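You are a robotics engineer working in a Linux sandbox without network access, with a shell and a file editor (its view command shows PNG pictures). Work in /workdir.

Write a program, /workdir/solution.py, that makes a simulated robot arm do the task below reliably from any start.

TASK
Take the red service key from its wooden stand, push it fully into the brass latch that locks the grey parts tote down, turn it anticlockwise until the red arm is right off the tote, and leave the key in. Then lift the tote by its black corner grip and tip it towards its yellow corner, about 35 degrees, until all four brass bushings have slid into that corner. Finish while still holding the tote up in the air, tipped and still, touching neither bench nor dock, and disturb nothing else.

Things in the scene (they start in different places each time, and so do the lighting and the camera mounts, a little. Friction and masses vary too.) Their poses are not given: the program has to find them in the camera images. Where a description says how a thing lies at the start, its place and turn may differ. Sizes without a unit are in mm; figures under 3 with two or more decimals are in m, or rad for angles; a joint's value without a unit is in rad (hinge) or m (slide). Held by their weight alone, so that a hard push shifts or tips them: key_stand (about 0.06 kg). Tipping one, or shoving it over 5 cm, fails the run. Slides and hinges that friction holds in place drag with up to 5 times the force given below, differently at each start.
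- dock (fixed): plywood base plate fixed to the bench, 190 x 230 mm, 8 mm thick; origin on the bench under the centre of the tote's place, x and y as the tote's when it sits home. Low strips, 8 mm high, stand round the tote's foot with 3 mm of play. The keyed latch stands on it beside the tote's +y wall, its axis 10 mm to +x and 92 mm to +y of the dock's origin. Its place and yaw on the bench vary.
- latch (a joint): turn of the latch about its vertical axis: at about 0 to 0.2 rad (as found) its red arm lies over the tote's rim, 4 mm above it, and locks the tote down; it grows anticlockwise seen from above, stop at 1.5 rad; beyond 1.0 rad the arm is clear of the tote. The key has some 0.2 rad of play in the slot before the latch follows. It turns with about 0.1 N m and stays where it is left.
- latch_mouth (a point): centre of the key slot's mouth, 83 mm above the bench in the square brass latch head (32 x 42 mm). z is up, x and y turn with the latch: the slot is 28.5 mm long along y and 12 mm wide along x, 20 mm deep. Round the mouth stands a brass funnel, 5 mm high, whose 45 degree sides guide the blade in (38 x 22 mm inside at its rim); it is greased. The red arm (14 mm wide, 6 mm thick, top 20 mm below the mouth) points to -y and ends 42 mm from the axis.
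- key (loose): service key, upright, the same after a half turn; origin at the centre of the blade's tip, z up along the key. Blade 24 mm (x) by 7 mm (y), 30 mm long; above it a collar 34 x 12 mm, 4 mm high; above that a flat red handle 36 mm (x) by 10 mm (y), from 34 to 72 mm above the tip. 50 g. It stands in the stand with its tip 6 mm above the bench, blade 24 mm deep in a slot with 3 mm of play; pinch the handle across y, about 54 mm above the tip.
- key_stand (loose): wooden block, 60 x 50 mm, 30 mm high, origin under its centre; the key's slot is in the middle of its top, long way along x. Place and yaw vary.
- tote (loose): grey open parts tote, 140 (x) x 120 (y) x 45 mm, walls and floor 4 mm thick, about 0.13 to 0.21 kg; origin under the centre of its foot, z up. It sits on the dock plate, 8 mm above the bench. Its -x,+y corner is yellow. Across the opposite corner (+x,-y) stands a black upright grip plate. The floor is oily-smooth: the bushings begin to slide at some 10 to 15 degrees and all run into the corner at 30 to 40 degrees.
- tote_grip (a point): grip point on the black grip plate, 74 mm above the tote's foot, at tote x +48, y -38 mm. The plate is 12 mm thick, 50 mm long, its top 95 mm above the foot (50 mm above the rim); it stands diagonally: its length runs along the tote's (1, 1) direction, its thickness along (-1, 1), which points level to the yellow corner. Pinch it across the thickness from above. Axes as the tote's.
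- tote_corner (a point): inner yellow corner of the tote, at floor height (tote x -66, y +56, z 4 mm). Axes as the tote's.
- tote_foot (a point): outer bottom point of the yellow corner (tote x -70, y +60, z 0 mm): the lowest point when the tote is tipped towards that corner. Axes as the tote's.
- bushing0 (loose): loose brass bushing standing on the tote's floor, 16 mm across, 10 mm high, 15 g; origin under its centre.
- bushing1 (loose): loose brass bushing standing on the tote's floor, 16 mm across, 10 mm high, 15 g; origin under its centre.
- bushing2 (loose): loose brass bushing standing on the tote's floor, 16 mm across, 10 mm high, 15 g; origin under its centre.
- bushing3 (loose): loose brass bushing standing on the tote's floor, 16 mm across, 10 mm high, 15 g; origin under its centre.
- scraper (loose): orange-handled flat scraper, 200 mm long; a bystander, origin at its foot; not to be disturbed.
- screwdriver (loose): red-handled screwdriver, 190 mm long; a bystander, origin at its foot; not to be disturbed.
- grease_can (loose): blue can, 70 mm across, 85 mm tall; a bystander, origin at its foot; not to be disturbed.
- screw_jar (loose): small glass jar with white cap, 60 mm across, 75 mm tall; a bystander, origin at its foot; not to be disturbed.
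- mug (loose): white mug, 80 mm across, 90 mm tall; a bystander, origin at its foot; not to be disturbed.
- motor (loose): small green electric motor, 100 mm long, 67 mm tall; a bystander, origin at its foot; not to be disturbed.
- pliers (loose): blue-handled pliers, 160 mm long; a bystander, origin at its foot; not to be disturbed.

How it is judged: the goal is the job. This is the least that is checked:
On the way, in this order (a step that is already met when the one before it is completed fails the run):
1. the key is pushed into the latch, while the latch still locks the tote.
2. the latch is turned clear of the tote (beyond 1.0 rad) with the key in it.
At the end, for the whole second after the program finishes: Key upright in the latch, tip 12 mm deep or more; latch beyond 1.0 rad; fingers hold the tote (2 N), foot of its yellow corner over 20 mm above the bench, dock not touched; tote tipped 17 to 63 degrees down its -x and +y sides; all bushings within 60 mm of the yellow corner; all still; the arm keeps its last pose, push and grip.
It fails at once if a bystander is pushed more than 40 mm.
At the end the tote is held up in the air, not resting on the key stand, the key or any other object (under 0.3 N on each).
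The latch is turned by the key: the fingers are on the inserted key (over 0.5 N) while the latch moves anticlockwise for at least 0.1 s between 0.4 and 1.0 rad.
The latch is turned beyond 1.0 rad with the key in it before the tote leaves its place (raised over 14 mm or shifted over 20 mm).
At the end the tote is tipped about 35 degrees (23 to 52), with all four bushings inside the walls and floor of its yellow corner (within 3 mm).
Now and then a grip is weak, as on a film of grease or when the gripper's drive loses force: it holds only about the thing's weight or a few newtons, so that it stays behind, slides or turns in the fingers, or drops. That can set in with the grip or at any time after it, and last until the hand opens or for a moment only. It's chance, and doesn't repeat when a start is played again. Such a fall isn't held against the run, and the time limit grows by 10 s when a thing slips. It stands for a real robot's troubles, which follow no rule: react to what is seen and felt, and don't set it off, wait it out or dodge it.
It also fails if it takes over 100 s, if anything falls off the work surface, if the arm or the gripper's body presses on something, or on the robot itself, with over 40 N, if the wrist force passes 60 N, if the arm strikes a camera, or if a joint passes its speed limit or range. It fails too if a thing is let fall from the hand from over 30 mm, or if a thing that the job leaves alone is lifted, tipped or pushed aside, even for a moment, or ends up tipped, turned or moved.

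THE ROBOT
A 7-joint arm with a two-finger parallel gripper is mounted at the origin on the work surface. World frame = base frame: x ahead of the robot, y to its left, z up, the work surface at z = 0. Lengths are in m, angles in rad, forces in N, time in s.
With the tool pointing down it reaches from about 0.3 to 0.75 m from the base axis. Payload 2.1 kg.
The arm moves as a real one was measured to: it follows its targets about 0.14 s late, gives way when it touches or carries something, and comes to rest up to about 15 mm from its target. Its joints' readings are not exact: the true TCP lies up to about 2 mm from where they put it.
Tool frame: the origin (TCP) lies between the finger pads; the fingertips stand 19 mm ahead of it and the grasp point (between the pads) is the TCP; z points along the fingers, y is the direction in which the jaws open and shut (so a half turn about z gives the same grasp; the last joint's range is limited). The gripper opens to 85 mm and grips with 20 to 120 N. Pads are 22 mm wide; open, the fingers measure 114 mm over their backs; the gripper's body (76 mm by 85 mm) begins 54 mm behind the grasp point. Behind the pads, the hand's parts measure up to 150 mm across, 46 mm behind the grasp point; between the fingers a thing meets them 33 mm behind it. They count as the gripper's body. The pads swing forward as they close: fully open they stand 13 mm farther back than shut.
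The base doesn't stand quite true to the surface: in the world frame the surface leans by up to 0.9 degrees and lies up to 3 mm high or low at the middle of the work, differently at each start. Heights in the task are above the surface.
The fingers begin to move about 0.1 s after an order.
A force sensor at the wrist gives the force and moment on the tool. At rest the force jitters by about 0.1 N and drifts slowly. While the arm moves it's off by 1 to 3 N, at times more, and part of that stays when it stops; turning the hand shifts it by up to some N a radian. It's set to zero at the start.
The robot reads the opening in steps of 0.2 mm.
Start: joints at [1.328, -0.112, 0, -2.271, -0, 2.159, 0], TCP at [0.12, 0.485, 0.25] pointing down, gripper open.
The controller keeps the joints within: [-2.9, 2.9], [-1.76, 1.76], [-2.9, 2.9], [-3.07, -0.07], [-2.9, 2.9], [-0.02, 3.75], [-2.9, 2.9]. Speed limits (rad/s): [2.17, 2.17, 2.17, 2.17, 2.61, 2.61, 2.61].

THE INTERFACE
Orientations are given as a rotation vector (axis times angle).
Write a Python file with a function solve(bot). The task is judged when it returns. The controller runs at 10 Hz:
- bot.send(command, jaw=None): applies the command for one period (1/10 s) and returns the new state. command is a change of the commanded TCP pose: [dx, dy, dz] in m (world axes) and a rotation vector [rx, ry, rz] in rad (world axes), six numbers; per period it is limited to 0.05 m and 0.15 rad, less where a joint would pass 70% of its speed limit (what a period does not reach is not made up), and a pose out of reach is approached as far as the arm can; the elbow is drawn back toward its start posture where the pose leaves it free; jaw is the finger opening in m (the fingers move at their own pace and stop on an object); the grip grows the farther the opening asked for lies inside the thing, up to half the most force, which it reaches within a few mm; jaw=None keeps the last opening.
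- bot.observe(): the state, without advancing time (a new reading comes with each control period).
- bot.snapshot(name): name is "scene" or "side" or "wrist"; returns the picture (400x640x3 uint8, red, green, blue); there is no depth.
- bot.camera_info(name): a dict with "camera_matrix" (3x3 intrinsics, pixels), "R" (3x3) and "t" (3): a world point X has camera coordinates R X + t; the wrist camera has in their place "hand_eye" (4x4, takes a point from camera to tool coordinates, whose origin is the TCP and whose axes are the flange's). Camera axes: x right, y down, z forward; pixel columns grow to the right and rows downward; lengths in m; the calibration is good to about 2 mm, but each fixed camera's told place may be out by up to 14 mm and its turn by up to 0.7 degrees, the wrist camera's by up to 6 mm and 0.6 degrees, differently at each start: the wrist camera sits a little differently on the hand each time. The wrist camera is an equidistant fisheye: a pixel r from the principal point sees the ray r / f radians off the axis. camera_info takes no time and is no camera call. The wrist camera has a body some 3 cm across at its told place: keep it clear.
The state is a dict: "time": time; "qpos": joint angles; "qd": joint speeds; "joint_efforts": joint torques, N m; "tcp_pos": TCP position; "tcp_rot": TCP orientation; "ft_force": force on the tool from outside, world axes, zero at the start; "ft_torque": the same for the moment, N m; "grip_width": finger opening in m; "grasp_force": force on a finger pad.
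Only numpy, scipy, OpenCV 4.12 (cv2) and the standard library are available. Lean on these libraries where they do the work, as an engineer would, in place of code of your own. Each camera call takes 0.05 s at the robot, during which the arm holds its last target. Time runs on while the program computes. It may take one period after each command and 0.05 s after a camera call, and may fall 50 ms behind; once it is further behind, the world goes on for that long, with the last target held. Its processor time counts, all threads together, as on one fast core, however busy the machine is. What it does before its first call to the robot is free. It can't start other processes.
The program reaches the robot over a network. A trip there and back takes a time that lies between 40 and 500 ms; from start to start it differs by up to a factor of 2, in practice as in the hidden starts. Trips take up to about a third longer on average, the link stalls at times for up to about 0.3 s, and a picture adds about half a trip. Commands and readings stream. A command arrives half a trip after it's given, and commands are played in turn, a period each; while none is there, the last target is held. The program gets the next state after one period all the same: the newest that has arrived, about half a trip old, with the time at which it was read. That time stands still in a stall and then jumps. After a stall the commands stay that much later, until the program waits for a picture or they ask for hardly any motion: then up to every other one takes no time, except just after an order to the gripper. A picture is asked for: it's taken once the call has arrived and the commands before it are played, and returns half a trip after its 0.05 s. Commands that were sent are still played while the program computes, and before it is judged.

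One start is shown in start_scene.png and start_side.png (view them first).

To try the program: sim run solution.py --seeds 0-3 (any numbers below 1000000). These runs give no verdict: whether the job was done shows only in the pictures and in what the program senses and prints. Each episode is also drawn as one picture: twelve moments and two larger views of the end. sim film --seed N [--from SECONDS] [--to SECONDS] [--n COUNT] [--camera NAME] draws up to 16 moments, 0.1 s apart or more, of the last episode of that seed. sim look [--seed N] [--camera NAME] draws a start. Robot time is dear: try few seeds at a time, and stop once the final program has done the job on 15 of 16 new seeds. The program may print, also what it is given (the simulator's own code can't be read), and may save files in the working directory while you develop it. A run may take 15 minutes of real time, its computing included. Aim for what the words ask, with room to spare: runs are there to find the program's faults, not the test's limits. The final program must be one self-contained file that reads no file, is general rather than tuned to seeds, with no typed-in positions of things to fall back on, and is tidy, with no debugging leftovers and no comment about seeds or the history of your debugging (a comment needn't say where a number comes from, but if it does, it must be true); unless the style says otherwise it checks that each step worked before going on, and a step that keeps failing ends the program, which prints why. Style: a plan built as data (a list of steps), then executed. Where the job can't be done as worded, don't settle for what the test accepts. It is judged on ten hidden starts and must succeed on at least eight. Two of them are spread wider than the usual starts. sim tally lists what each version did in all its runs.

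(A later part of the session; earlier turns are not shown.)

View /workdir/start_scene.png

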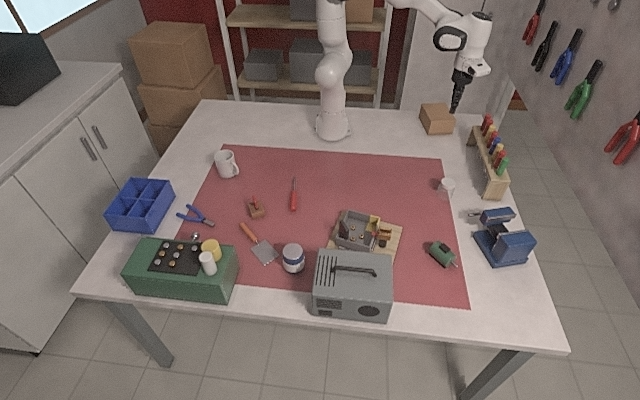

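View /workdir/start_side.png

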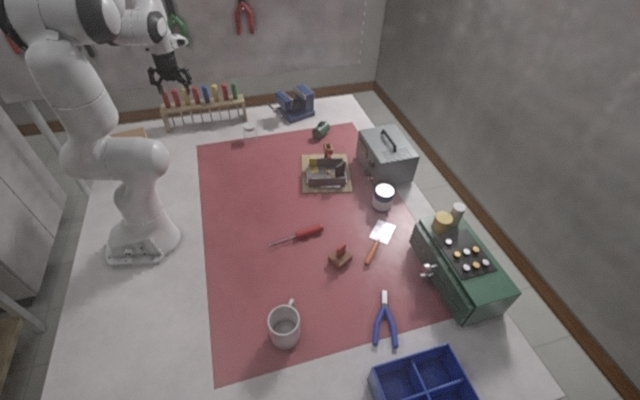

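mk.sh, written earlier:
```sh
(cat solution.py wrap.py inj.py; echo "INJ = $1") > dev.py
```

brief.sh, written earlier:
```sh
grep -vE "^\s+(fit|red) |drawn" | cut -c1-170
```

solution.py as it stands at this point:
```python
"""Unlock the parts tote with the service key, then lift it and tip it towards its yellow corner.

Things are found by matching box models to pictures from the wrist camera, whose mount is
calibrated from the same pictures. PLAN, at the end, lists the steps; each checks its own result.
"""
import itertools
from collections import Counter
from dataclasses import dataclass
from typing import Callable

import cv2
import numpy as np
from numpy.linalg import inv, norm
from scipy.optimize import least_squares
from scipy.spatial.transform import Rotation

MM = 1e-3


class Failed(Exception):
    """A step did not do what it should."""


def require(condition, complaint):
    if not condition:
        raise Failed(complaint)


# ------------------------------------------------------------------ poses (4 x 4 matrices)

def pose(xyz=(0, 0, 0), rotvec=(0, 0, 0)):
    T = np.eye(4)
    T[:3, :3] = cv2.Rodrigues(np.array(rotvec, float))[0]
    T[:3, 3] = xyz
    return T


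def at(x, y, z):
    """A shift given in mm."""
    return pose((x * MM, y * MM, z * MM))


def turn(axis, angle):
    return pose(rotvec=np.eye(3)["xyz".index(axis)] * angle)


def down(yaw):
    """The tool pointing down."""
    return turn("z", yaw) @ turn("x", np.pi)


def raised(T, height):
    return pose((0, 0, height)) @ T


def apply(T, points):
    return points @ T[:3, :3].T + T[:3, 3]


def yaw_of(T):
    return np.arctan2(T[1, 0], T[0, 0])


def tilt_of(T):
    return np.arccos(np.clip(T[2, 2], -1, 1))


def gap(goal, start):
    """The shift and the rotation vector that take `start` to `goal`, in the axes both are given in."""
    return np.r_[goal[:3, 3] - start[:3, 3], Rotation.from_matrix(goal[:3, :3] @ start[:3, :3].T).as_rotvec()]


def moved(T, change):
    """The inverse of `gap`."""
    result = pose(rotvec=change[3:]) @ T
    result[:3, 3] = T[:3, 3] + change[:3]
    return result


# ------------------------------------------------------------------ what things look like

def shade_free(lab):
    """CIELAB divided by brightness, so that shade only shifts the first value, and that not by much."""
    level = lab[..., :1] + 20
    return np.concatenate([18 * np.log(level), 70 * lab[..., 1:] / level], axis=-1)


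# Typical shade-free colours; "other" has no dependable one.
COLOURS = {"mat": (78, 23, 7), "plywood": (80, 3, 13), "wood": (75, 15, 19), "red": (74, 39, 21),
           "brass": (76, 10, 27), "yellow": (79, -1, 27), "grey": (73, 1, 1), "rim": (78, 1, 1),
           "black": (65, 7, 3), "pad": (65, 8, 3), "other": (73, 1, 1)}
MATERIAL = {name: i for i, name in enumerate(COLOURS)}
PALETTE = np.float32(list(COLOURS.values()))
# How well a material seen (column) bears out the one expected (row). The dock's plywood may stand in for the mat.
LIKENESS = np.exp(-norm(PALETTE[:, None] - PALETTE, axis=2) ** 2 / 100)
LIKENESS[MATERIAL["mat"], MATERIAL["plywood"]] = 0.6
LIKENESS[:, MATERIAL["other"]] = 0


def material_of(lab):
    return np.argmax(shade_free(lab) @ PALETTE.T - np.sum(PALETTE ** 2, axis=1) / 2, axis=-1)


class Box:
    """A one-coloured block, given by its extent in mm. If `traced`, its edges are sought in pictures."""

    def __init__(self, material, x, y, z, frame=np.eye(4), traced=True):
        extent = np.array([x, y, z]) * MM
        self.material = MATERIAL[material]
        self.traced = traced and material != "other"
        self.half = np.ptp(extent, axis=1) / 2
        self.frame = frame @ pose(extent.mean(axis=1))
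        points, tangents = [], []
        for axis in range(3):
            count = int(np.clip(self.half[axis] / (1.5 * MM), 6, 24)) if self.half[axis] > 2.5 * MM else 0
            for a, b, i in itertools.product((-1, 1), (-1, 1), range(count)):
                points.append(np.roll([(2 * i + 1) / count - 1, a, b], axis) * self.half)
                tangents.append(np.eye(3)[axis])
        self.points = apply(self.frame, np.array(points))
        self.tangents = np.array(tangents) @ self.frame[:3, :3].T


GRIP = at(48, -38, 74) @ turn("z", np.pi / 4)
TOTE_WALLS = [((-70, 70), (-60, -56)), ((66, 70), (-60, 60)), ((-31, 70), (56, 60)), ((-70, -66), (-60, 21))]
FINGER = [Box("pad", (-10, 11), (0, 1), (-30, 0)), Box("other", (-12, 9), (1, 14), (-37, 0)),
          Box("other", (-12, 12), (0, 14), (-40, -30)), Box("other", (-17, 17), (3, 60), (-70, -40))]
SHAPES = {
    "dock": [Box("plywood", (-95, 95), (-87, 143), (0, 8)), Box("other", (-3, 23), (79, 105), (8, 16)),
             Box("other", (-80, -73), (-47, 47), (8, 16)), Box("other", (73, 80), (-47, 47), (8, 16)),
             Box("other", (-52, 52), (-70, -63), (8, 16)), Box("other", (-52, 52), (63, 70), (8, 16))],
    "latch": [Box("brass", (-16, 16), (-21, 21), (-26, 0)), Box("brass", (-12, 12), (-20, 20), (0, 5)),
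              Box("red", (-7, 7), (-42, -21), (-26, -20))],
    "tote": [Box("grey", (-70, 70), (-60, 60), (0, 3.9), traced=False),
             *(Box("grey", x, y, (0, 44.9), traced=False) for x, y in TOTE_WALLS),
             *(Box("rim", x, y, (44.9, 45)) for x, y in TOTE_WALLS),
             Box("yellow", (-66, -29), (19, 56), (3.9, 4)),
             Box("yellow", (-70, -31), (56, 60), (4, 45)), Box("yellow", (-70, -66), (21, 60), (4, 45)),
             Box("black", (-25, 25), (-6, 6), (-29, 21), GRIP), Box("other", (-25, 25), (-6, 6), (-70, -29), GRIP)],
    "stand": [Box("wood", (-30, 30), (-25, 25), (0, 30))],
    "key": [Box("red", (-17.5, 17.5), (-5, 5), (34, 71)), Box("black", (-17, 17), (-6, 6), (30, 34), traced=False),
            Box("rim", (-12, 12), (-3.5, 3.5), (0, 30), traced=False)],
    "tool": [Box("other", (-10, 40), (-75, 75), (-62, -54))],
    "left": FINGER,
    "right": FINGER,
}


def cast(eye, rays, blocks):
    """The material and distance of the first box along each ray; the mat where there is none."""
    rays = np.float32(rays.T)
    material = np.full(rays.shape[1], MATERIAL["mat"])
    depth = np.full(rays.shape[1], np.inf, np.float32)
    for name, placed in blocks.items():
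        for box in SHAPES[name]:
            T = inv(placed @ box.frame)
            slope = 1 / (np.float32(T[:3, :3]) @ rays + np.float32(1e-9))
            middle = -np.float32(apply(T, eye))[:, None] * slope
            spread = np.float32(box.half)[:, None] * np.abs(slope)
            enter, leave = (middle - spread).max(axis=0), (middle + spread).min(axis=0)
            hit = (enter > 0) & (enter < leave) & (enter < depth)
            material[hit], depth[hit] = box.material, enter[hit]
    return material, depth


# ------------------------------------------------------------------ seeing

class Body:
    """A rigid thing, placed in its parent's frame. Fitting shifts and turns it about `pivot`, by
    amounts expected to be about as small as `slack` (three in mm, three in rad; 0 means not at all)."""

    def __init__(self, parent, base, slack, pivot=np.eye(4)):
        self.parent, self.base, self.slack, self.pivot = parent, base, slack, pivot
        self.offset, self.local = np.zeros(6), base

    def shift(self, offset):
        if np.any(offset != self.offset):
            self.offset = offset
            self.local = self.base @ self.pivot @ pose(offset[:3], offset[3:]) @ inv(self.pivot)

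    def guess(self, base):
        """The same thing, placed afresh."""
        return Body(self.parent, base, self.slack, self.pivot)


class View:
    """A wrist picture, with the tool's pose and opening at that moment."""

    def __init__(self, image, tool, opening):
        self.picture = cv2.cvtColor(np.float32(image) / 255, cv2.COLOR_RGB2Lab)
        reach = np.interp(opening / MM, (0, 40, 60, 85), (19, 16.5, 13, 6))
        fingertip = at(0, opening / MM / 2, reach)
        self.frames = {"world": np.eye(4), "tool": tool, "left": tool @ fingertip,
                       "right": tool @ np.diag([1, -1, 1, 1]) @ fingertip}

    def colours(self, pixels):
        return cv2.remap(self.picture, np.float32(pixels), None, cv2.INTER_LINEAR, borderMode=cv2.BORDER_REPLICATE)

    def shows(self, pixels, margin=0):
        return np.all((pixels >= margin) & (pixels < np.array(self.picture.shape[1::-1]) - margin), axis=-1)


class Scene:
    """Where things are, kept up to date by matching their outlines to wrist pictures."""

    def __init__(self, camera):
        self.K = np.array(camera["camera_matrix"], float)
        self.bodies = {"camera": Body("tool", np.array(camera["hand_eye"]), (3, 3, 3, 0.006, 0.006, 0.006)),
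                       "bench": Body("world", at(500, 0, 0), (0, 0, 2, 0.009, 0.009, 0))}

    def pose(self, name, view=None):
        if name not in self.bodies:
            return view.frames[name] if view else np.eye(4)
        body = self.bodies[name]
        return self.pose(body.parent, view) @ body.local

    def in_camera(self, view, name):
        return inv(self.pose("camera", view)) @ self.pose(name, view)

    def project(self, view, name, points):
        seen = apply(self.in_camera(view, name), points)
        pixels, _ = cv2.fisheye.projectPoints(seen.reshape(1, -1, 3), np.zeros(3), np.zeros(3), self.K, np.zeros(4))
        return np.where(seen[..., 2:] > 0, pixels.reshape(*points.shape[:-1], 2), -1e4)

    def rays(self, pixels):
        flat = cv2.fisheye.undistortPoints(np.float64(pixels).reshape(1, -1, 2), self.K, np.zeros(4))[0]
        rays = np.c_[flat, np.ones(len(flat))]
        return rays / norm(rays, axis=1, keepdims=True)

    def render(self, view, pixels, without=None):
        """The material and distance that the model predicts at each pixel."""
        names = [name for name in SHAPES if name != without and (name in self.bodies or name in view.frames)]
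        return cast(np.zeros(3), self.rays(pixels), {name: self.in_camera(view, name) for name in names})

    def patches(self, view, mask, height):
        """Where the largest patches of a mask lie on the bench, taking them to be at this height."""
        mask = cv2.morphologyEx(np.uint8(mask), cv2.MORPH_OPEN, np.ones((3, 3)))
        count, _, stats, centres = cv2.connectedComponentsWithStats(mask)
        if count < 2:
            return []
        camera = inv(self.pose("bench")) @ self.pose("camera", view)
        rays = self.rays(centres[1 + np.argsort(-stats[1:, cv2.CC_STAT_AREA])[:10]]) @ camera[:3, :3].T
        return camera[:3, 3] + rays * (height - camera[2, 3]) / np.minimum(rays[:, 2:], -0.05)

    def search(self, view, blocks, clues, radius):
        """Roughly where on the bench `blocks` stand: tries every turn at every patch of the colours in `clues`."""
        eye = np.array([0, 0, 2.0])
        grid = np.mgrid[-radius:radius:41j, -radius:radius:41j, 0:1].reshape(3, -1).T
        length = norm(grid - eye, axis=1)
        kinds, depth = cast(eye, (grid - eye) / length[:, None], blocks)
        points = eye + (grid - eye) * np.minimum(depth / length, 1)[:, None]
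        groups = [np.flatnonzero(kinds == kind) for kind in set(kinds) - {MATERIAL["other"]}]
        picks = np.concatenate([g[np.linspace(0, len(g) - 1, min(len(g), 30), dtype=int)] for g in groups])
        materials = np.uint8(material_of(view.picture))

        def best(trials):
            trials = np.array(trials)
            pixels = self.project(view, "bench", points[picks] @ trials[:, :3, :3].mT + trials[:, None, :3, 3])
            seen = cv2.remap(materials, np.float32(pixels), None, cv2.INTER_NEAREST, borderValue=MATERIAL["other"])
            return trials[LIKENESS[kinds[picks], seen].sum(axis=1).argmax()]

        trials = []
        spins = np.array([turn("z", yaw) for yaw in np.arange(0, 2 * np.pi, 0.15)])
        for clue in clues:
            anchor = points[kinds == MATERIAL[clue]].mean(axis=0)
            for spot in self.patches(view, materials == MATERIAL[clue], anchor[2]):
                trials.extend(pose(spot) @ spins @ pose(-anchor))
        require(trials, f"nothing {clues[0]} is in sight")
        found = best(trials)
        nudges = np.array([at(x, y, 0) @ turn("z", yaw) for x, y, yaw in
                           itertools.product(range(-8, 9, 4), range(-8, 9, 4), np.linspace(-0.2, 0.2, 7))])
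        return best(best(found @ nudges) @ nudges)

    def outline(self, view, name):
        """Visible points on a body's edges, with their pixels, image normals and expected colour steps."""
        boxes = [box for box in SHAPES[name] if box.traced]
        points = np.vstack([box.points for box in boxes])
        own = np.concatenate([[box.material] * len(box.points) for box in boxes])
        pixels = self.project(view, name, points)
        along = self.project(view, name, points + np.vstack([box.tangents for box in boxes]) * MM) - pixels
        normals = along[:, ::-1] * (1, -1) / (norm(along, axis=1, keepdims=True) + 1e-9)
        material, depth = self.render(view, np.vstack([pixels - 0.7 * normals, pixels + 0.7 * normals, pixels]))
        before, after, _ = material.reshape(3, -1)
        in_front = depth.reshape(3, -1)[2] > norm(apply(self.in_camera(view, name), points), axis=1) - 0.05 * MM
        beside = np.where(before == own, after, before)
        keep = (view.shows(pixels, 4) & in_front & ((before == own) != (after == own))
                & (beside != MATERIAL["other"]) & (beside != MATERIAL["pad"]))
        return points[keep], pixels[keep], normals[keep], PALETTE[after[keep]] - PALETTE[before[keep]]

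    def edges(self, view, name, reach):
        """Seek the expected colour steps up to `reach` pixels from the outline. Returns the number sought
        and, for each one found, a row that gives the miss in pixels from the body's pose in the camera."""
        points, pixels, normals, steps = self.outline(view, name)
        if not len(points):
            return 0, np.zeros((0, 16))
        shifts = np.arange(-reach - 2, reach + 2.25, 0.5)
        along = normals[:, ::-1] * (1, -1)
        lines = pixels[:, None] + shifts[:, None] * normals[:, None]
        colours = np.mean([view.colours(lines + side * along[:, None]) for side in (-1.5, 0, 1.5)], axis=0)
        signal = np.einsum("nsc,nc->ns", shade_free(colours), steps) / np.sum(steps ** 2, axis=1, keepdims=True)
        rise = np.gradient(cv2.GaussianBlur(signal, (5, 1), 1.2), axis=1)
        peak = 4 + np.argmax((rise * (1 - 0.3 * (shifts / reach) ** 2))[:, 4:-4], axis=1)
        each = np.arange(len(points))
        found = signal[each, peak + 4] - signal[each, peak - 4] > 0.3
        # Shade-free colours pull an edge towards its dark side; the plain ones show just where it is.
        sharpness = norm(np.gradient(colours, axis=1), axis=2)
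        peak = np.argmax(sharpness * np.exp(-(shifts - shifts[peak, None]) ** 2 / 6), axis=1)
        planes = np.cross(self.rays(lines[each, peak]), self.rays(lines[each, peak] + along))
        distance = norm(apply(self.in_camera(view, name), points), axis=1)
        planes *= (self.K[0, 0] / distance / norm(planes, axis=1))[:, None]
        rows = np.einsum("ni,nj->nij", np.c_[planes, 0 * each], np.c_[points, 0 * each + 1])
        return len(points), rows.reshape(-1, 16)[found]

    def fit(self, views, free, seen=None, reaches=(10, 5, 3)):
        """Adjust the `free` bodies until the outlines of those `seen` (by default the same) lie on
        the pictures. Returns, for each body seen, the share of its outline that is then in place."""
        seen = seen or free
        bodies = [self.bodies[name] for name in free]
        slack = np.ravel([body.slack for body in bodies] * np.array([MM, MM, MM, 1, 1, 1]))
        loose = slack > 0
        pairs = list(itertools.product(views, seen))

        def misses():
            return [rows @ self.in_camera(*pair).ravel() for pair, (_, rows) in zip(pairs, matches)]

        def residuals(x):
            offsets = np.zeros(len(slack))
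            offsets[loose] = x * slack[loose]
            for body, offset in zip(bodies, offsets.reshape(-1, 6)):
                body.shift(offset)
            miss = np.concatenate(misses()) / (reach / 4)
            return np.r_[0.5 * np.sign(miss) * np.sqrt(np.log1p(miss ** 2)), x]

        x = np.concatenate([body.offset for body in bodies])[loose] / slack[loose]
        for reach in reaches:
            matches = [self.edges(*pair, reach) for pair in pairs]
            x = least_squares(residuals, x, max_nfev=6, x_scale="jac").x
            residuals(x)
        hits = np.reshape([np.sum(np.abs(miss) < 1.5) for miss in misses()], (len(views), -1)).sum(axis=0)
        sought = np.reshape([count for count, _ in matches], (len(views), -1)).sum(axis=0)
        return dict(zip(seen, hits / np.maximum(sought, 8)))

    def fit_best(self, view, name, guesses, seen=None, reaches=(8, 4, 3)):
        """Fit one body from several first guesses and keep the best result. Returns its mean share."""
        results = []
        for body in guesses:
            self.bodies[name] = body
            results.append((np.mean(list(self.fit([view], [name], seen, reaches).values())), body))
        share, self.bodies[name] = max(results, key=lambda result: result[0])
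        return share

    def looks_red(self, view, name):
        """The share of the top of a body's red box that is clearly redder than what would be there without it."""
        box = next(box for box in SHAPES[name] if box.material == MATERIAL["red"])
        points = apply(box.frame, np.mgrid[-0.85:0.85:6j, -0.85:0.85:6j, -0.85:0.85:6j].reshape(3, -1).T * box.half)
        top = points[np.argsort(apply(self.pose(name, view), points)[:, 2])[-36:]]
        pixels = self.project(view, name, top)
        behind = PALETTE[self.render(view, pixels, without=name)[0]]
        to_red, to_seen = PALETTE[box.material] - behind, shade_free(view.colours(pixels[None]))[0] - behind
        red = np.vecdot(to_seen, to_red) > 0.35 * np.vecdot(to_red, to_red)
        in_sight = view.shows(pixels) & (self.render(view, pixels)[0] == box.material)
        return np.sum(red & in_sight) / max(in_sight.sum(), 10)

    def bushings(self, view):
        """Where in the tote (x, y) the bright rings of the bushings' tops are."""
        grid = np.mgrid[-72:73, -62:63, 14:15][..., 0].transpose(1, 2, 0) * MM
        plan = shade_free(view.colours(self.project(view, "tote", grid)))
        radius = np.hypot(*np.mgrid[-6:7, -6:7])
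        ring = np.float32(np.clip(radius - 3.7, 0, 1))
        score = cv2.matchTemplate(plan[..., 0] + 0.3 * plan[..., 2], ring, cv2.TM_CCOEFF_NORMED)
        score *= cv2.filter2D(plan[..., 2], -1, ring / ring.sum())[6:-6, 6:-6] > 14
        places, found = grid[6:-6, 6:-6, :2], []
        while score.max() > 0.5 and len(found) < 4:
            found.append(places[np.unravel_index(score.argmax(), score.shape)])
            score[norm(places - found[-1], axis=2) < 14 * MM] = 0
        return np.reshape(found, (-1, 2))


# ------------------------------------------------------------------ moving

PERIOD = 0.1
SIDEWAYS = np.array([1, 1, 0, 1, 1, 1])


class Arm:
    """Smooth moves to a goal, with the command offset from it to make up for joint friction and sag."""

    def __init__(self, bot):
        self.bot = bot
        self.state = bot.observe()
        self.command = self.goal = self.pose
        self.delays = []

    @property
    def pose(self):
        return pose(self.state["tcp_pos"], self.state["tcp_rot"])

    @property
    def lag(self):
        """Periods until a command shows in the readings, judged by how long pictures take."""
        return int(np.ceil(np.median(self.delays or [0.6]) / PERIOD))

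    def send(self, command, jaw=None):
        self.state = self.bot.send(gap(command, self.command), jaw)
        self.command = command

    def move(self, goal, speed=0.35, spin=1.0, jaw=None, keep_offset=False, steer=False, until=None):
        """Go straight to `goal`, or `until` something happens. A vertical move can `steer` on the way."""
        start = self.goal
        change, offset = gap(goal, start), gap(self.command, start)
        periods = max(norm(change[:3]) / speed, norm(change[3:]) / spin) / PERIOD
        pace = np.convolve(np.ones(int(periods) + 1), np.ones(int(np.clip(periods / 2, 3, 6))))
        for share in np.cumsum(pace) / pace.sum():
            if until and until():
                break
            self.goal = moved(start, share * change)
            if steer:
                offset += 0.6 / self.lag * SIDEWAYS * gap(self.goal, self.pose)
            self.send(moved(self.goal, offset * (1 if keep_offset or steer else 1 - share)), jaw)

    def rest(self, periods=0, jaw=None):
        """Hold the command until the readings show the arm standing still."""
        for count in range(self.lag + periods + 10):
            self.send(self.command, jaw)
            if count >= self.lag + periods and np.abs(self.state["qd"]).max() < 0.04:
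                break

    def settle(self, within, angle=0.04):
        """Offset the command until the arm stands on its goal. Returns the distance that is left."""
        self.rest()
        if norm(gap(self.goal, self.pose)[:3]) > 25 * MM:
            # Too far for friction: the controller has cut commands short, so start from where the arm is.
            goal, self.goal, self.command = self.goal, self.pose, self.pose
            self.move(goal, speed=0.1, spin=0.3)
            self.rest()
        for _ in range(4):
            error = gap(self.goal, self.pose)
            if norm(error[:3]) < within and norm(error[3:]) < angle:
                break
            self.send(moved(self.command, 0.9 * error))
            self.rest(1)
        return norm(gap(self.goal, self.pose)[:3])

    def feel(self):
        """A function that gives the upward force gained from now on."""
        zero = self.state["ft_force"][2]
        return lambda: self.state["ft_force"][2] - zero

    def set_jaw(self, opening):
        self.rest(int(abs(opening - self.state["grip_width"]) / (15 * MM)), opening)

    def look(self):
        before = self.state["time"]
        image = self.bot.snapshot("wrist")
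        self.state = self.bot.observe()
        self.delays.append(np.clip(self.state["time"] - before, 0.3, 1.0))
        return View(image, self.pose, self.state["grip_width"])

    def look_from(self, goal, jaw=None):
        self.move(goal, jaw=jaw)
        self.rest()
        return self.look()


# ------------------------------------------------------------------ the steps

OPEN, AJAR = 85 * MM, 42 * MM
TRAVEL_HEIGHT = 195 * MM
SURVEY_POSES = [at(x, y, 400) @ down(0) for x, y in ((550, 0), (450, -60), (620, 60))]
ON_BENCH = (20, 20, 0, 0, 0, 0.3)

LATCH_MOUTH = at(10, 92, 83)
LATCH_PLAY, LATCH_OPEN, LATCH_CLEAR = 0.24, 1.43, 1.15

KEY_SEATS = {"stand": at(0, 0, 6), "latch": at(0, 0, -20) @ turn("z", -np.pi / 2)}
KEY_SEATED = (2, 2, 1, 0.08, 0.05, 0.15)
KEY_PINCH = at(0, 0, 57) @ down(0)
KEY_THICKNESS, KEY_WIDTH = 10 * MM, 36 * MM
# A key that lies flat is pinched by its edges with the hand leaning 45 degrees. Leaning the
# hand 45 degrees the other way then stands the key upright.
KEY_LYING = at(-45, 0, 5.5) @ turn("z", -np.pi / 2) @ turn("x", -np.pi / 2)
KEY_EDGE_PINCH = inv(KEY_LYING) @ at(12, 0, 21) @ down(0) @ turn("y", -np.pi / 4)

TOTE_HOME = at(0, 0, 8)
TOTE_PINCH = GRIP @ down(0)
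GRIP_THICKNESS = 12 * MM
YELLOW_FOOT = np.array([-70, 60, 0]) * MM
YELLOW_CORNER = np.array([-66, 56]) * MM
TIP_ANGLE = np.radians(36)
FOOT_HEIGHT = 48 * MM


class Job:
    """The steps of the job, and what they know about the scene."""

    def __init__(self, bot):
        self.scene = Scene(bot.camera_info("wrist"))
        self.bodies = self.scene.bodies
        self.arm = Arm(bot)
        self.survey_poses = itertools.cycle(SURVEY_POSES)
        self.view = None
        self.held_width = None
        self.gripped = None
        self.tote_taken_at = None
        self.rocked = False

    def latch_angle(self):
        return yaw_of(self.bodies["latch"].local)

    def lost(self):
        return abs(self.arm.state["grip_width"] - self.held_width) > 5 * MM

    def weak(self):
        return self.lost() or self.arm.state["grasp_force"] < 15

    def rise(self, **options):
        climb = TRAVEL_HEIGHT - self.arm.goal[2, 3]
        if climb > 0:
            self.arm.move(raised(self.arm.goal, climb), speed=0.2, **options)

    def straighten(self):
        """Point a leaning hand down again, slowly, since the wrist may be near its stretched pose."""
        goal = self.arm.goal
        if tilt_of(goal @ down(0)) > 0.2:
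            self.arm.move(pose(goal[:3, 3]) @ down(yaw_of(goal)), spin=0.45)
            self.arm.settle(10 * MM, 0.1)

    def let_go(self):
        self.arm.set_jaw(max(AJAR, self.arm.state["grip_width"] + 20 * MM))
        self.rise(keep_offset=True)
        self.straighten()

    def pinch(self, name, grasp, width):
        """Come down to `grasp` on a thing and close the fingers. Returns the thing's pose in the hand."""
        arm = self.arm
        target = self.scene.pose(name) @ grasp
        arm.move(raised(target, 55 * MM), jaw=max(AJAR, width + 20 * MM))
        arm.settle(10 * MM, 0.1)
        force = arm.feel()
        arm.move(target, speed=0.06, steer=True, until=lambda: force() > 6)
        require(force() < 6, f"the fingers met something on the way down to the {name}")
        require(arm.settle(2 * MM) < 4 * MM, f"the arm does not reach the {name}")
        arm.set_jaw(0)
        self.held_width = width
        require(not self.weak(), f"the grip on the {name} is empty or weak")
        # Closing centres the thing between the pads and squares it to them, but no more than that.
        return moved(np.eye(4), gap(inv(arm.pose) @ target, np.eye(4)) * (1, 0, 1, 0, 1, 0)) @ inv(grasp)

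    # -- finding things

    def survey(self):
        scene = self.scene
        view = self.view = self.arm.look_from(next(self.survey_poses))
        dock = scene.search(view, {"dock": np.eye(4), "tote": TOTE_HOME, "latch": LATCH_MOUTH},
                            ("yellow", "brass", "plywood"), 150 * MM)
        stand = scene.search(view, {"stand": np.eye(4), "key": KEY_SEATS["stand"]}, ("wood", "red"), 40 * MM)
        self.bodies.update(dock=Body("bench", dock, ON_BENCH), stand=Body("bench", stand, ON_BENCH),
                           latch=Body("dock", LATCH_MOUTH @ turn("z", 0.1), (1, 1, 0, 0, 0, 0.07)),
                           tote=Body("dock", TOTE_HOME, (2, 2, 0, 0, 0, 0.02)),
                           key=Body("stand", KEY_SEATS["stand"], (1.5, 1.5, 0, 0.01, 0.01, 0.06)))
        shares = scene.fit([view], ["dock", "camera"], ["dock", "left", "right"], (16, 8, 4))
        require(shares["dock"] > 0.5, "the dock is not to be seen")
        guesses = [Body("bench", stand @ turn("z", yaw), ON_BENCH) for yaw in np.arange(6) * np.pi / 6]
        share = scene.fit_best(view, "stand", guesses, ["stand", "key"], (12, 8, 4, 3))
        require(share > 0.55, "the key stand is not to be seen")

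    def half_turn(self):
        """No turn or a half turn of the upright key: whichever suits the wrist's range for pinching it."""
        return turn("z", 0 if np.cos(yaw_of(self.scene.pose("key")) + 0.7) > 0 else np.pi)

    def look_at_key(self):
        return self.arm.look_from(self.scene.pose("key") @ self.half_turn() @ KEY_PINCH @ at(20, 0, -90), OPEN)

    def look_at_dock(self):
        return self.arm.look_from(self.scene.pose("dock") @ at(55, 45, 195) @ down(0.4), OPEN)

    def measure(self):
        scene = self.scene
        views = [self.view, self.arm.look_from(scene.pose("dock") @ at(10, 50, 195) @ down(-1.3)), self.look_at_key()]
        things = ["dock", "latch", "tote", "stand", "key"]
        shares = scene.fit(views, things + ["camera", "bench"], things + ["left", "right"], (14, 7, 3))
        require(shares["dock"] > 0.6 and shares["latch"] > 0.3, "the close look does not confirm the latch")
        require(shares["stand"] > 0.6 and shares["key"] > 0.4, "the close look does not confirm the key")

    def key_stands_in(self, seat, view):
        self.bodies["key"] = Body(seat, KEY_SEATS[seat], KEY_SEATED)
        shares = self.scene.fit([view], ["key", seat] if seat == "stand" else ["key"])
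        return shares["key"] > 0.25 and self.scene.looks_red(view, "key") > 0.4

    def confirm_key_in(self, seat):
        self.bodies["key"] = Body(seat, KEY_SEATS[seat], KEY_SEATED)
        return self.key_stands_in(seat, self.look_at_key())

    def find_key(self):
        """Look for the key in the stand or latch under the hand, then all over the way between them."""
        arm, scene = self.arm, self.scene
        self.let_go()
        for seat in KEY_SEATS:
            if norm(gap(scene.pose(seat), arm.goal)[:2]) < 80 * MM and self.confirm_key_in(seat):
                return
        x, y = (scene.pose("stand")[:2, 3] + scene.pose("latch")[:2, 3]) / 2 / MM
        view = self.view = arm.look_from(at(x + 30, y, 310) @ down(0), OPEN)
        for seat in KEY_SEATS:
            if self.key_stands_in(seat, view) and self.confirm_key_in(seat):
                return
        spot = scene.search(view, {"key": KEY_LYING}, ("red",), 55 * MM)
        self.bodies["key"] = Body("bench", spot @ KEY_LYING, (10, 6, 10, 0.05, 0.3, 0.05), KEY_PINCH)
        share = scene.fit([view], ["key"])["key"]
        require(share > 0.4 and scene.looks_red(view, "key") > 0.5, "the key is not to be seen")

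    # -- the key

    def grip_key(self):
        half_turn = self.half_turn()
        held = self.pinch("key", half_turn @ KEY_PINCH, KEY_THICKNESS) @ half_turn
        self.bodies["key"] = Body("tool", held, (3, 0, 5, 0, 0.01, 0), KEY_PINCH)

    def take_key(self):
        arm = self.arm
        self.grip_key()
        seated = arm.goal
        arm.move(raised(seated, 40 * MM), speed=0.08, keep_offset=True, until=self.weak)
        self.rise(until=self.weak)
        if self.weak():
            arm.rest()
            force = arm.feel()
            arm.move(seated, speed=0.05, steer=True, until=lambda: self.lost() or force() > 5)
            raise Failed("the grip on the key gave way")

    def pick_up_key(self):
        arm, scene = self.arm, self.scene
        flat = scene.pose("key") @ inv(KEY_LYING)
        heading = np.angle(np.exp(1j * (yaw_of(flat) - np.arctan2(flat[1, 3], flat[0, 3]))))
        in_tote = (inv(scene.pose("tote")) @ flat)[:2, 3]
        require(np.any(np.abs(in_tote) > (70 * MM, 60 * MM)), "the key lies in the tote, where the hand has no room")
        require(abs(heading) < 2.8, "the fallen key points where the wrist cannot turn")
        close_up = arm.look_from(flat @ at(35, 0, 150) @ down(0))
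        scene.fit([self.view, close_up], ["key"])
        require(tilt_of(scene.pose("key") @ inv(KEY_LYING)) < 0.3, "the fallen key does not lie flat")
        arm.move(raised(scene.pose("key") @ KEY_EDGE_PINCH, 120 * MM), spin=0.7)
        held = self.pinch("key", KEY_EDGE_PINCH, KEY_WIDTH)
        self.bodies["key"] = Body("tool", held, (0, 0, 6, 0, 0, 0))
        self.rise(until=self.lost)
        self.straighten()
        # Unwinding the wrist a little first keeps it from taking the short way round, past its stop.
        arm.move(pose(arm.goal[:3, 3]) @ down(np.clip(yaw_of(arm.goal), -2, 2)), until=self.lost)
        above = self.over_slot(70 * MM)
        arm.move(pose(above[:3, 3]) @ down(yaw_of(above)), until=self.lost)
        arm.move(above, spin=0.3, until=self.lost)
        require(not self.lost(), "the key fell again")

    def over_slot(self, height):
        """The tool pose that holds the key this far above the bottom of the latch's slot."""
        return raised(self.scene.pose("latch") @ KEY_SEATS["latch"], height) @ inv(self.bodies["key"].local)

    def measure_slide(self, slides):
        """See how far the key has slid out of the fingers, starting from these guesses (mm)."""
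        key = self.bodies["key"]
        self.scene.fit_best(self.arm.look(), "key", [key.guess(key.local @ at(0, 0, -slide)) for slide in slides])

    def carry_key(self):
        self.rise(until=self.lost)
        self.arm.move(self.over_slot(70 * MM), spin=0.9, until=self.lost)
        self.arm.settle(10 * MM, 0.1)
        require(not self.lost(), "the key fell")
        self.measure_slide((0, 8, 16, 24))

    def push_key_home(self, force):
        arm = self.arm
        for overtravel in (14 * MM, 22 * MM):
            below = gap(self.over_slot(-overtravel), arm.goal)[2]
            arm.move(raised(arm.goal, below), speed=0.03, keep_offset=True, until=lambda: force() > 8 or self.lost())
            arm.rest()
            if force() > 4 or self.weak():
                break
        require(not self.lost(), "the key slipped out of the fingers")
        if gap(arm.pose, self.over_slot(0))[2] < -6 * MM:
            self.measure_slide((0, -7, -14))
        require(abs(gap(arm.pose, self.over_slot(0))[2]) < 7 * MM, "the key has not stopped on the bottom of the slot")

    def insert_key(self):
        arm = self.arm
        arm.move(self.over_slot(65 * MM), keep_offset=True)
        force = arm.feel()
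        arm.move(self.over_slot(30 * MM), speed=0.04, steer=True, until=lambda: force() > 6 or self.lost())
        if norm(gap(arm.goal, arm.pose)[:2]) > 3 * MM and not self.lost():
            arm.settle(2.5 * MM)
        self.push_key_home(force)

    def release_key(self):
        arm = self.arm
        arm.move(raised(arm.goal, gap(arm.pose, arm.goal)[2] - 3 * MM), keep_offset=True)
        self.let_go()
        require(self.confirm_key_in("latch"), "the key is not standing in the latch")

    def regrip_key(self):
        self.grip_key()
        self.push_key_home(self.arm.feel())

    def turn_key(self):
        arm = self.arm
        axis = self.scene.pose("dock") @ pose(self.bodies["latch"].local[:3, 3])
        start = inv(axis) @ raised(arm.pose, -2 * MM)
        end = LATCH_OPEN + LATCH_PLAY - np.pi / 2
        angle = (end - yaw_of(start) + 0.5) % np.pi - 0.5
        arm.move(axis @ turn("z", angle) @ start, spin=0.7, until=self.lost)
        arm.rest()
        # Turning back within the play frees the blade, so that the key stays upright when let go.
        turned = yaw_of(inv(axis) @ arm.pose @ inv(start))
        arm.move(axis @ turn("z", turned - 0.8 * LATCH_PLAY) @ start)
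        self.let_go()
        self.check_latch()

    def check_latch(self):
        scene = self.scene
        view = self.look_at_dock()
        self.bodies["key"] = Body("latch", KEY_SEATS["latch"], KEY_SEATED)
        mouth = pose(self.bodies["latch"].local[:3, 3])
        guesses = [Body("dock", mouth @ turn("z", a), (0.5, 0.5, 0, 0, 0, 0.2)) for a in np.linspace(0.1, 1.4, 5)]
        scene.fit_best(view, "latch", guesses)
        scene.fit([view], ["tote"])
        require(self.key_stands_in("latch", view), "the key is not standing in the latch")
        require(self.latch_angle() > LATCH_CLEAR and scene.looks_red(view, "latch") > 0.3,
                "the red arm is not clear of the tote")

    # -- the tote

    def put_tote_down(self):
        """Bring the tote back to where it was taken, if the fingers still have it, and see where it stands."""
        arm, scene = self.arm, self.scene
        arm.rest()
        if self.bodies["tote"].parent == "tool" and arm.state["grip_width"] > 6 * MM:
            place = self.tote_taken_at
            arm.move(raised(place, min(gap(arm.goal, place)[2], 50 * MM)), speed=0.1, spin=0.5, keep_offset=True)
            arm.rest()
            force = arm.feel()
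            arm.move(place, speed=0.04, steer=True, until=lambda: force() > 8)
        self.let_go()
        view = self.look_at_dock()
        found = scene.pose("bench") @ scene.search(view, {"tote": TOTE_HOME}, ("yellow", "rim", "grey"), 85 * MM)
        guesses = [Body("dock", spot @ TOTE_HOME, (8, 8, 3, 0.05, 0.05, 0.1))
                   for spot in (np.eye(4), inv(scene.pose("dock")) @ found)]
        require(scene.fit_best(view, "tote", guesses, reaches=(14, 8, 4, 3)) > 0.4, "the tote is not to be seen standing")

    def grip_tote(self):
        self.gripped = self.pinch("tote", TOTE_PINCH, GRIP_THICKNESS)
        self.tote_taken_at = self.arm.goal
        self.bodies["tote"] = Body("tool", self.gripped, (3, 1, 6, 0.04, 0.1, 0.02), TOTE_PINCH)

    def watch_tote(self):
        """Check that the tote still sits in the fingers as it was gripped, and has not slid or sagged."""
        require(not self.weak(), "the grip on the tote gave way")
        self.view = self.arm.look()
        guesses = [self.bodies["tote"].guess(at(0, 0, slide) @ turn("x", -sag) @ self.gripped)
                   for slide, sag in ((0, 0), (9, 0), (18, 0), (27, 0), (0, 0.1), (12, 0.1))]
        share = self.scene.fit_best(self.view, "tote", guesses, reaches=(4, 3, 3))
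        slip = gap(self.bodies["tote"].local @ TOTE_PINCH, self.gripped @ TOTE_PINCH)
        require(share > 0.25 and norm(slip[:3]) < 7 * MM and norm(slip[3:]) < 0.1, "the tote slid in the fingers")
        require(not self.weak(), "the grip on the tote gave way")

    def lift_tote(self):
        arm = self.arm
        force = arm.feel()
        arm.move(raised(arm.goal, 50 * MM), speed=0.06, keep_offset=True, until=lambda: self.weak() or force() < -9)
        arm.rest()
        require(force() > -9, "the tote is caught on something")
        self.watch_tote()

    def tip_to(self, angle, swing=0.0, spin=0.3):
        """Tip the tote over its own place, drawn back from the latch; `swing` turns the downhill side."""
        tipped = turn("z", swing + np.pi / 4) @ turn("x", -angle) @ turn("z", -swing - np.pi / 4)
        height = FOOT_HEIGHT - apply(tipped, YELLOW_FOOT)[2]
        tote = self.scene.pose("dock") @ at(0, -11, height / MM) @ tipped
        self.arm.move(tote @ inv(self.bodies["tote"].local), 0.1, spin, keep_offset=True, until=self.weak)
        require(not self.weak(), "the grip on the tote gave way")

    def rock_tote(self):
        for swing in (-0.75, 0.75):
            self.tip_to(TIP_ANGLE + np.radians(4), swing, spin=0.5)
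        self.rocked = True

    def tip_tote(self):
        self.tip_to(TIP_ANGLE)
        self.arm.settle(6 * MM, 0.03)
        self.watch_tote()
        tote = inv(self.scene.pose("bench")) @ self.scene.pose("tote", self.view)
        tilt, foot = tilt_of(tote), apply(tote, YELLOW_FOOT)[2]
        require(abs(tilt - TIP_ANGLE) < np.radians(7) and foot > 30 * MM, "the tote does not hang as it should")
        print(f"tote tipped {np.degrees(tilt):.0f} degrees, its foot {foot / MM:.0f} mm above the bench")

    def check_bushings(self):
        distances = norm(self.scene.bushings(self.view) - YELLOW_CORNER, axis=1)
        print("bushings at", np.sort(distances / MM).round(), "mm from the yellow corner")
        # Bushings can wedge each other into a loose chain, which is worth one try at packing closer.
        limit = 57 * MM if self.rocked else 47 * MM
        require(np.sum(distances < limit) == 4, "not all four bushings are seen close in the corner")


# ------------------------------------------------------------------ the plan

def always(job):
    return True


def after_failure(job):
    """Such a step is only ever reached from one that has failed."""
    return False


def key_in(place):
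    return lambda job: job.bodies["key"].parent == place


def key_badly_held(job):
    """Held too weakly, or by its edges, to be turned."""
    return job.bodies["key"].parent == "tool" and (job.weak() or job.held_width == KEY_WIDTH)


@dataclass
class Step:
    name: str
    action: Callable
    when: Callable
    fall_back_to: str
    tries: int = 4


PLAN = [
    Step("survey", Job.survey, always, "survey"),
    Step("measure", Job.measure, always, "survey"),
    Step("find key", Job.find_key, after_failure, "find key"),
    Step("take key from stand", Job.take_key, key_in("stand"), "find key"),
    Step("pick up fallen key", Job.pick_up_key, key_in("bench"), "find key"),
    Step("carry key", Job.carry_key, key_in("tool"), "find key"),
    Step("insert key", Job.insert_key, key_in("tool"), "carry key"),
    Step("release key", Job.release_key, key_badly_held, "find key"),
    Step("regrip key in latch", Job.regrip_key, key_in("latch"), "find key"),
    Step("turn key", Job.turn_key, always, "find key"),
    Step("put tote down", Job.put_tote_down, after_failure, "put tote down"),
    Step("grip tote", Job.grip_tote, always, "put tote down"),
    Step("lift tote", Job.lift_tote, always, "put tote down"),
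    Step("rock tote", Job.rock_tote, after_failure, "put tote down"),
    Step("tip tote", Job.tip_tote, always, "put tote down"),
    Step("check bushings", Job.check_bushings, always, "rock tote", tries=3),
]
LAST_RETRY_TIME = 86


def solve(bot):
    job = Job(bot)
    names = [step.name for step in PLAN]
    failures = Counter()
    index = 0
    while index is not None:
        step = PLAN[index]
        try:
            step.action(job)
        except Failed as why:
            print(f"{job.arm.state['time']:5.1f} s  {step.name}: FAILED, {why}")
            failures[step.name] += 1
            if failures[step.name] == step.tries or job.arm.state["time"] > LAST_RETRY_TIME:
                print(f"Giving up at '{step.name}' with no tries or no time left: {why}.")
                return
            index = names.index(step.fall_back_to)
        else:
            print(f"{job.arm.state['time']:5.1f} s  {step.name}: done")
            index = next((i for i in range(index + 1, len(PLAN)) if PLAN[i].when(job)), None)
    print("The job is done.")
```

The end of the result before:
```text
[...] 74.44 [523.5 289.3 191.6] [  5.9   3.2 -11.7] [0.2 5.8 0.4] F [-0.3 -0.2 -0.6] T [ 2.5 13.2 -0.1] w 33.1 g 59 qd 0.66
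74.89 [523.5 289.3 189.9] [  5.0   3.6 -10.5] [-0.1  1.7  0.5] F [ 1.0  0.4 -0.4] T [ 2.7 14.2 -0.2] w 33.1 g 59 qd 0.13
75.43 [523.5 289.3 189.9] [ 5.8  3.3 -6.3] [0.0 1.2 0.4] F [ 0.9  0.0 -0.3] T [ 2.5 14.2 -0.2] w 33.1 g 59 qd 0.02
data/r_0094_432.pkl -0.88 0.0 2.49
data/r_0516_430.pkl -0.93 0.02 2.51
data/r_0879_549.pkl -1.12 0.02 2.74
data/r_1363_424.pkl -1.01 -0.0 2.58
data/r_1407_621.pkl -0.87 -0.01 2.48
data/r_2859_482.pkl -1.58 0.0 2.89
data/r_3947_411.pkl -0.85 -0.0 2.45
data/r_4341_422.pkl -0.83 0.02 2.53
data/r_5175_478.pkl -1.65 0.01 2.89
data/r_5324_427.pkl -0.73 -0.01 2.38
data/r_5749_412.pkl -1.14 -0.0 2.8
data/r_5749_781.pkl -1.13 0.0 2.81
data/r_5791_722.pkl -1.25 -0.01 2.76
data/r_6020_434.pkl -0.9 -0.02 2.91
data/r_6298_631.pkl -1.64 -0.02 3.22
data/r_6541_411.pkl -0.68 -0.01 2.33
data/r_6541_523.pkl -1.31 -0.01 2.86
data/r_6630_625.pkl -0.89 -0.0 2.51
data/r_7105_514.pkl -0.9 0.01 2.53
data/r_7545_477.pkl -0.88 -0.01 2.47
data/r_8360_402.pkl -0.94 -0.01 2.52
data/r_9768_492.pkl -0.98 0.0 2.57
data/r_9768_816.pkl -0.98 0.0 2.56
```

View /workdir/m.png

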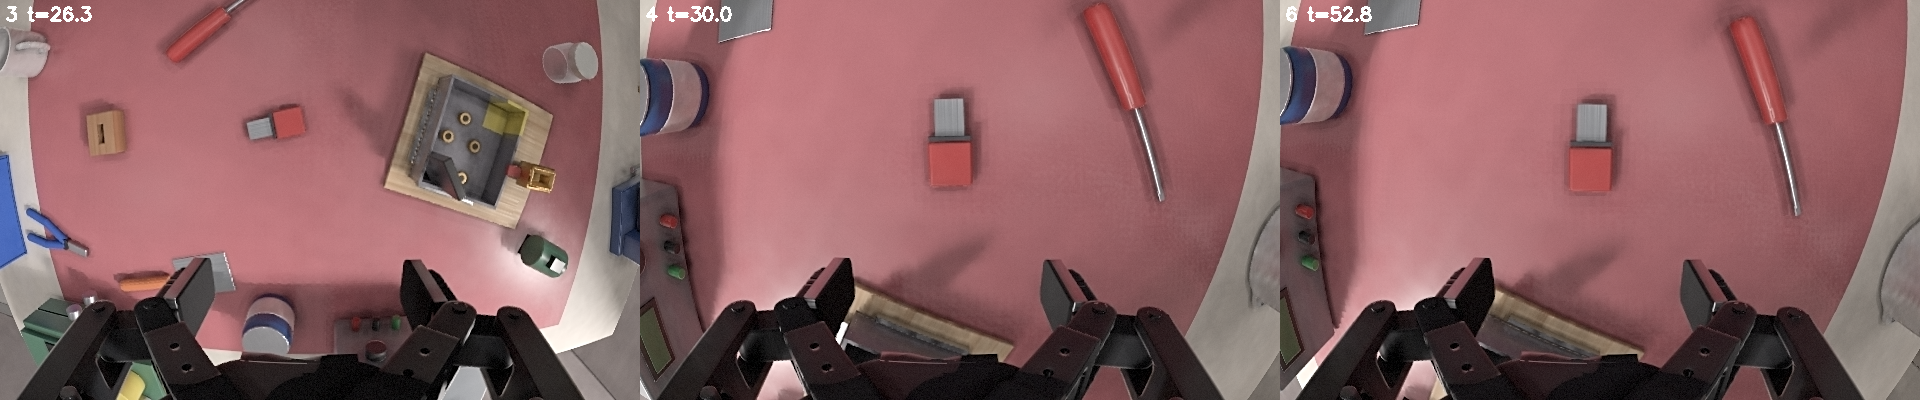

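```bash
cd /workdir; python3 - <<'E'
s=open('solution.py').read()
i=s.index('    def rest(');j=s.index('    def settle(')
s=s[:i]+'''    def rest(self, periods=0, jaw=None):
        """Hold the command until the readings show the tool standing still."""
        for count in range(self.lag + periods + 10):
            before, then = self.pose, self.state["time"]
            self.send(self.command, jaw)
            motion, elapsed = gap(self.pose, before), self.state["time"] - then
            if count >= self.lag + periods and norm(motion[:3]) < 0.01 * elapsed and norm(motion[3:]) < 0.05 * elapsed:
                break

'''+s[j:]
i=s.index('    def straighten(');j=s.index('    # -- finding things')
s=s[:i]+'''    def let_go(self):
        arm = self.arm
        arm.set_jaw(max(AJAR, arm.state["grip_width"] + 20 * MM))
        self.rise(keep_offset=True)
        if tilt_of(arm.goal @ down(0)) > 0.2:
            # Slowly, since a leaning hand may have the wrist near its singular pose.
            arm.move(upright(arm.goal), spin=0.45)
            arm.settle(10 * MM, 0.1)

    def approach(self, target, opening):
        """Bring the open fingers down onto `target` from above."""
        arm = self.arm
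        arm.move(raised(target, 50 * MM), spin=0.9, jaw=opening)
        arm.settle(10 * MM, 0.1)
        force = arm.feel()
        arm.move(target, speed=0.06, steer=True, until=lambda: force() > 6)
        require(force() < 6, "the fingers met something on the way down")
        require(arm.settle(2 * MM) < 4 * MM, "the arm does not get to its target")

    def close_on(self, target, width):
        """Close the fingers on a thing that was to be gripped at `target`. Returns that pose in the tool's frame."""
        self.arm.set_jaw(0)
        self.held_width = width
        require(not self.weak(), "the grip is empty or weak")
        # Closing centres the thing between the pads and squares it to them, but no more than that.
        return moved(np.eye(4), gap(inv(self.arm.pose) @ target, np.eye(4)) * (1, 0, 1, 0, 1, 0))

'''+s[j:]
s=s.replace('''def raised(T, height):''','''def upright(T):
    """The tool at the same place and heading, pointing down."""
    return pose(T[:3, 3]) @ down(yaw_of(T))


def raised(T, height):''')
i=s.index('    def grip_key(');j=s.index('    def over_slot(')
s=s[:i]+'''    def grip_key(self):
        target = self.key_pinch()
        self.approach(target, AJAR)
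        held = self.close_on(target, KEY_THICKNESS) @ inv(KEY_PINCH)
        self.bodies["key"] = Body("tool", held, (3, 0, 5, 0, 0.01, 0), KEY_PINCH)

    def take_key(self):
        arm = self.arm
        self.grip_key()
        seated = arm.goal
        arm.move(raised(seated, 40 * MM), speed=0.08, keep_offset=True, until=self.weak)
        self.rise(until=self.weak)
        if self.weak():
            arm.rest()
        if self.weak():
            force = arm.feel()
            arm.move(seated, speed=0.05, steer=True, until=lambda: self.lost() or force() > 5)
            raise Failed("the grip on the key gave way")

    def pick_up_key(self):
        arm, scene = self.arm, self.scene
        flat = scene.pose("key") @ inv(KEY_LYING)
        in_tote = (inv(scene.pose("tote")) @ flat)[:2, 3]
        require(np.any(np.abs(in_tote) > (70 * MM, 60 * MM)), "the key lies in the tote, where the hand has no room")
        bearing = np.arctan2(flat[1, 3], flat[0, 3])
        require(np.cos(yaw_of(flat) - bearing) > np.cos(2.8), "the key points where the wrist cannot turn")
        scene.fit([self.view, arm.look_from(flat @ at(35, 0, 150) @ down(0))], ["key"])
        require(tilt_of(scene.pose("key") @ inv(KEY_LYING)) < 0.3, "the key does not lie flat")

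        # The key is so thin that the height is taken from the fingertips touching the surface.
        target = scene.pose("key") @ KEY_EDGE_PINCH
        self.approach(raised(target, 12 * MM), KEY_WIDTH + 20 * MM)
        force = arm.feel()
        arm.move(raised(target, -10 * MM), speed=0.04, keep_offset=True, until=lambda: force() > 4)
        arm.rest()
        held = self.close_on(raised(target, gap(arm.pose, target)[2]), KEY_WIDTH) @ inv(KEY_EDGE_PINCH)
        self.bodies["key"] = Body("tool", held, (0, 0, 6, 0, 0, 0))

        self.rise(until=self.lost)
        # Unwinding the wrist a little here keeps it from taking the short way round, past its stop.
        arm.move(pose(arm.goal[:3, 3]) @ down(np.clip(yaw_of(arm.goal), -2, 2)), spin=0.6, until=self.lost)
        arm.move(upright(self.over_slot(70 * MM)), until=self.lost)
        arm.move(self.over_slot(70 * MM), spin=0.3, until=self.lost)
        require(not self.lost(), "the key fell again")

'''+s[j:]
i=s.index('    def half_turn(');j=s.index('    def look_at_dock')
s=s[:i]+'''    def key_pinch(self):
        """Of the two tool poses that pinch the upright key, the one that suits the wrist's range."""
        key = self.scene.pose("key")
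        return key @ turn("z", 0 if np.cos(yaw_of(key) + 0.7) > 0 else np.pi) @ KEY_PINCH

    def look_at_key(self):
        return self.arm.look_from(self.key_pinch() @ at(20, 0, -90), OPEN)

'''+s[j:]
s=s.replace('''        self.gripped = self.pinch("tote", TOTE_PINCH, GRIP_THICKNESS)
        self.tote_taken_at = self.arm.goal
''','''        self.tote_taken_at = self.scene.pose("tote") @ TOTE_PINCH
        self.approach(self.tote_taken_at, AJAR)
        self.gripped = self.close_on(self.tote_taken_at, GRIP_THICKNESS) @ inv(TOTE_PINCH)
''')
s=s.replace("(14 * MM, 22 * MM)","(17 * MM, 25 * MM)")
s=s.replace("height = FOOT_HEIGHT - apply(tipped, YELLOW_FOOT)[2]","height = FOOT_HEIGHT - apply(tipped, TOTE_FEET)[:, 2].min()")
s=s.replace("YELLOW_FOOT = np.array([-70, 60, 0]) * MM","TOTE_FEET = np.array([(x, y, 0) for x in (-70, 70) for y in (-60, 60)]) * MM")
s=s.replace("apply(tote, YELLOW_FOOT)[2]","apply(tote, TOTE_FEET)[:, 2].min()")
i=s.index('    def rock_tote(');j=s.index('    def tip_tote')
s=s[:i]+'''    def rock_tote(self):
        """Tip along the wall on which the bushings are queueing, so that they push each other into the corner."""
        along_x, along_y = np.abs(self.bushings - YELLOW_CORNER).max(axis=0, initial=0)
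        self.tip_to(TIP_ANGLE, (1.1 + 0.3 * self.rocks) * (1 if along_x >= along_y else -1), spin=0.4)
        self.arm.rest()
        self.rocks += 1

'''+s[j:]
s=s.replace("        self.rocked = False\n","        self.bushings = None\n        self.rocks = 0\n")
s=s.replace('''        distances = norm(self.scene.bushings(self.view) - YELLOW_CORNER, axis=1)
''','''        self.bushings = self.scene.bushings(self.view)
        distances = norm(self.bushings - YELLOW_CORNER, axis=1)
''').replace("which is worth one try at packing closer","which is worth two tries at packing closer").replace("limit = 57 * MM if self.rocked else 47 * MM","limit = 47 * MM if self.rocks < 2 else 58 * MM")
s=s.replace('''    """Held too weakly, or by its edges, to be turned."""
    return job.bodies["key"].parent == "tool" and (job.weak() or job.held_width == KEY_WIDTH)
''','''    """Not fit for turning: held weakly, by its edges, or only by the top of its handle."""
    key = job.bodies["key"]
    return key.parent == "tool" and (job.weak() or job.held_width == KEY_WIDTH
                                     or (key.local @ KEY_PINCH)[2, 3] > 12 * MM)
''')
open('solution.py','w').write(s)
E
sh mk.sh "('carry key', 8, 0.0104, 1)"; sim run dev.py --seeds 18 | sh brief.sh; sh mk.sh "(None,0,0,0)"; sim run dev.py --seeds 20 | sh brief.sh
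```

```text
seed 18: ran (97.32 s, 1.3 s of it while the program computed)
  peaks (forces smoothed over 0.04 s; joint_speed as a share of its limit): {'wrist_N': 10.91, 'joint_speed': 0.62}
  printed:
       best stand 0.99 [ -18.8 -295.1    0.    -0.    -0.  -312.1]
      3.6 s  survey: done
     11.3 s  measure: done
     17.2 s  take key from stand: done
    INJECT
     19.8 s  carry key: FAILED, the key fell
     24.0 s  find key: done
     43.5 s  pick up fallen key: done
       best key 0.82 [-30.6  -0.   55.8 176.2 176.2  72.7]
     46.5 s  carry key: done
       push 7.8 [ 4.8 -0.6 -0.1  0.3 -2.2  0.6]
     53.8 s  insert key: done
     62.2 s  release key: done
       push 10.6 [ 0.7  0.7 -0.5 -1.5 -0.8  5.3]
     72.4 s  regrip key in latch: done
       best latch 0.82 [ 10.3  91.1  83.    0.    0.  141.4]
     80.2 s  turn key: done
     87.8 s  grip tote: done
       best tote 0.7 [ 0.6  1.   0.6  1.5 -1.  -0.9]
     90.4 s  lift tote: done
       best tote 0.48 [ 0.1  1.1  0.9  1.8 -0.5 -0.5]
    tote tipped 36 degrees, its foot 49 mm above the bench
     95.7 s  tip tote: done
    bushings at [22. 22. 37. 38.] mm from the yellow corner
     95.7 s  check bushings: done
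    The job is done.
    data/r_4511_886.pkl
1 run
seed 20: ran (65.4 s, 1.62 s of it while the program computed)
  peaks (forces smoothed over 0.04 s; joint_speed as a share of its limit): {'wrist_N': 13.68, 'joint_speed': 0.69}
  printed:
       best stand 0.9 [ -61.7 -280.2    0.     0.     0.   -70.9]
      3.6 s  survey: done
     11.2 s  measure: done
     16.9 s  take key from stand: done
       best key 0.31 [ 1.9 -0.   4.1  0.  -0.   0. ]
     20.5 s  carry key: done
       push 8.5 [ 3.2  1.4 -3.4 -0.2  0.3 -1.4]
     26.7 s  insert key: done
       best latch 0.7 [ 10.3  91.8  83.    0.    0.  140.7]
     34.7 s  turn key: done
     39.4 s  grip tote: done
       best tote 0.66 [ 0.6 -0.   1.1  1.5  0.9 -0.3]
     42.0 s  lift tote: done
       best tote 0.57 [ 0.3 -0.2  0.5  1.   1.5 -0.2]
    tote tipped 36 degrees, its foot 47 mm above the bench
     47.3 s  tip tote: done
    bushings at [17. 24. 40. 56.] mm from the yellow corner
     47.3 s  check bushings: FAILED, not all four bushings are seen close in the corner
     50.4 s  rock tote: done
       best tote 0.55 [ 0.5 -0.1  0.6  1.2  1.1 -0.2]
    tote tipped 36 degrees, its foot 49 mm above the bench
     55.5 s  tip tote: done
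    bushings at [18. 24. 40. 56.] mm from the yellow corner
     55.5 s  check bushings: FAILED, not all four bushings are seen close in the corner
     59.0 s  rock tote: done
       best tote 0.58 [-0.3 -0.8  1.3  1.   2.3  0.1]
    tote tipped 36 degrees, its foot 47 mm above the bench
     63.8 s  tip tote: done
    bushings at [12. 26. 42. 58.] mm from the yellow corner
     63.8 s  check bushings: done
    The job is done.
    data/r_6298_567.pkl
1 run
```

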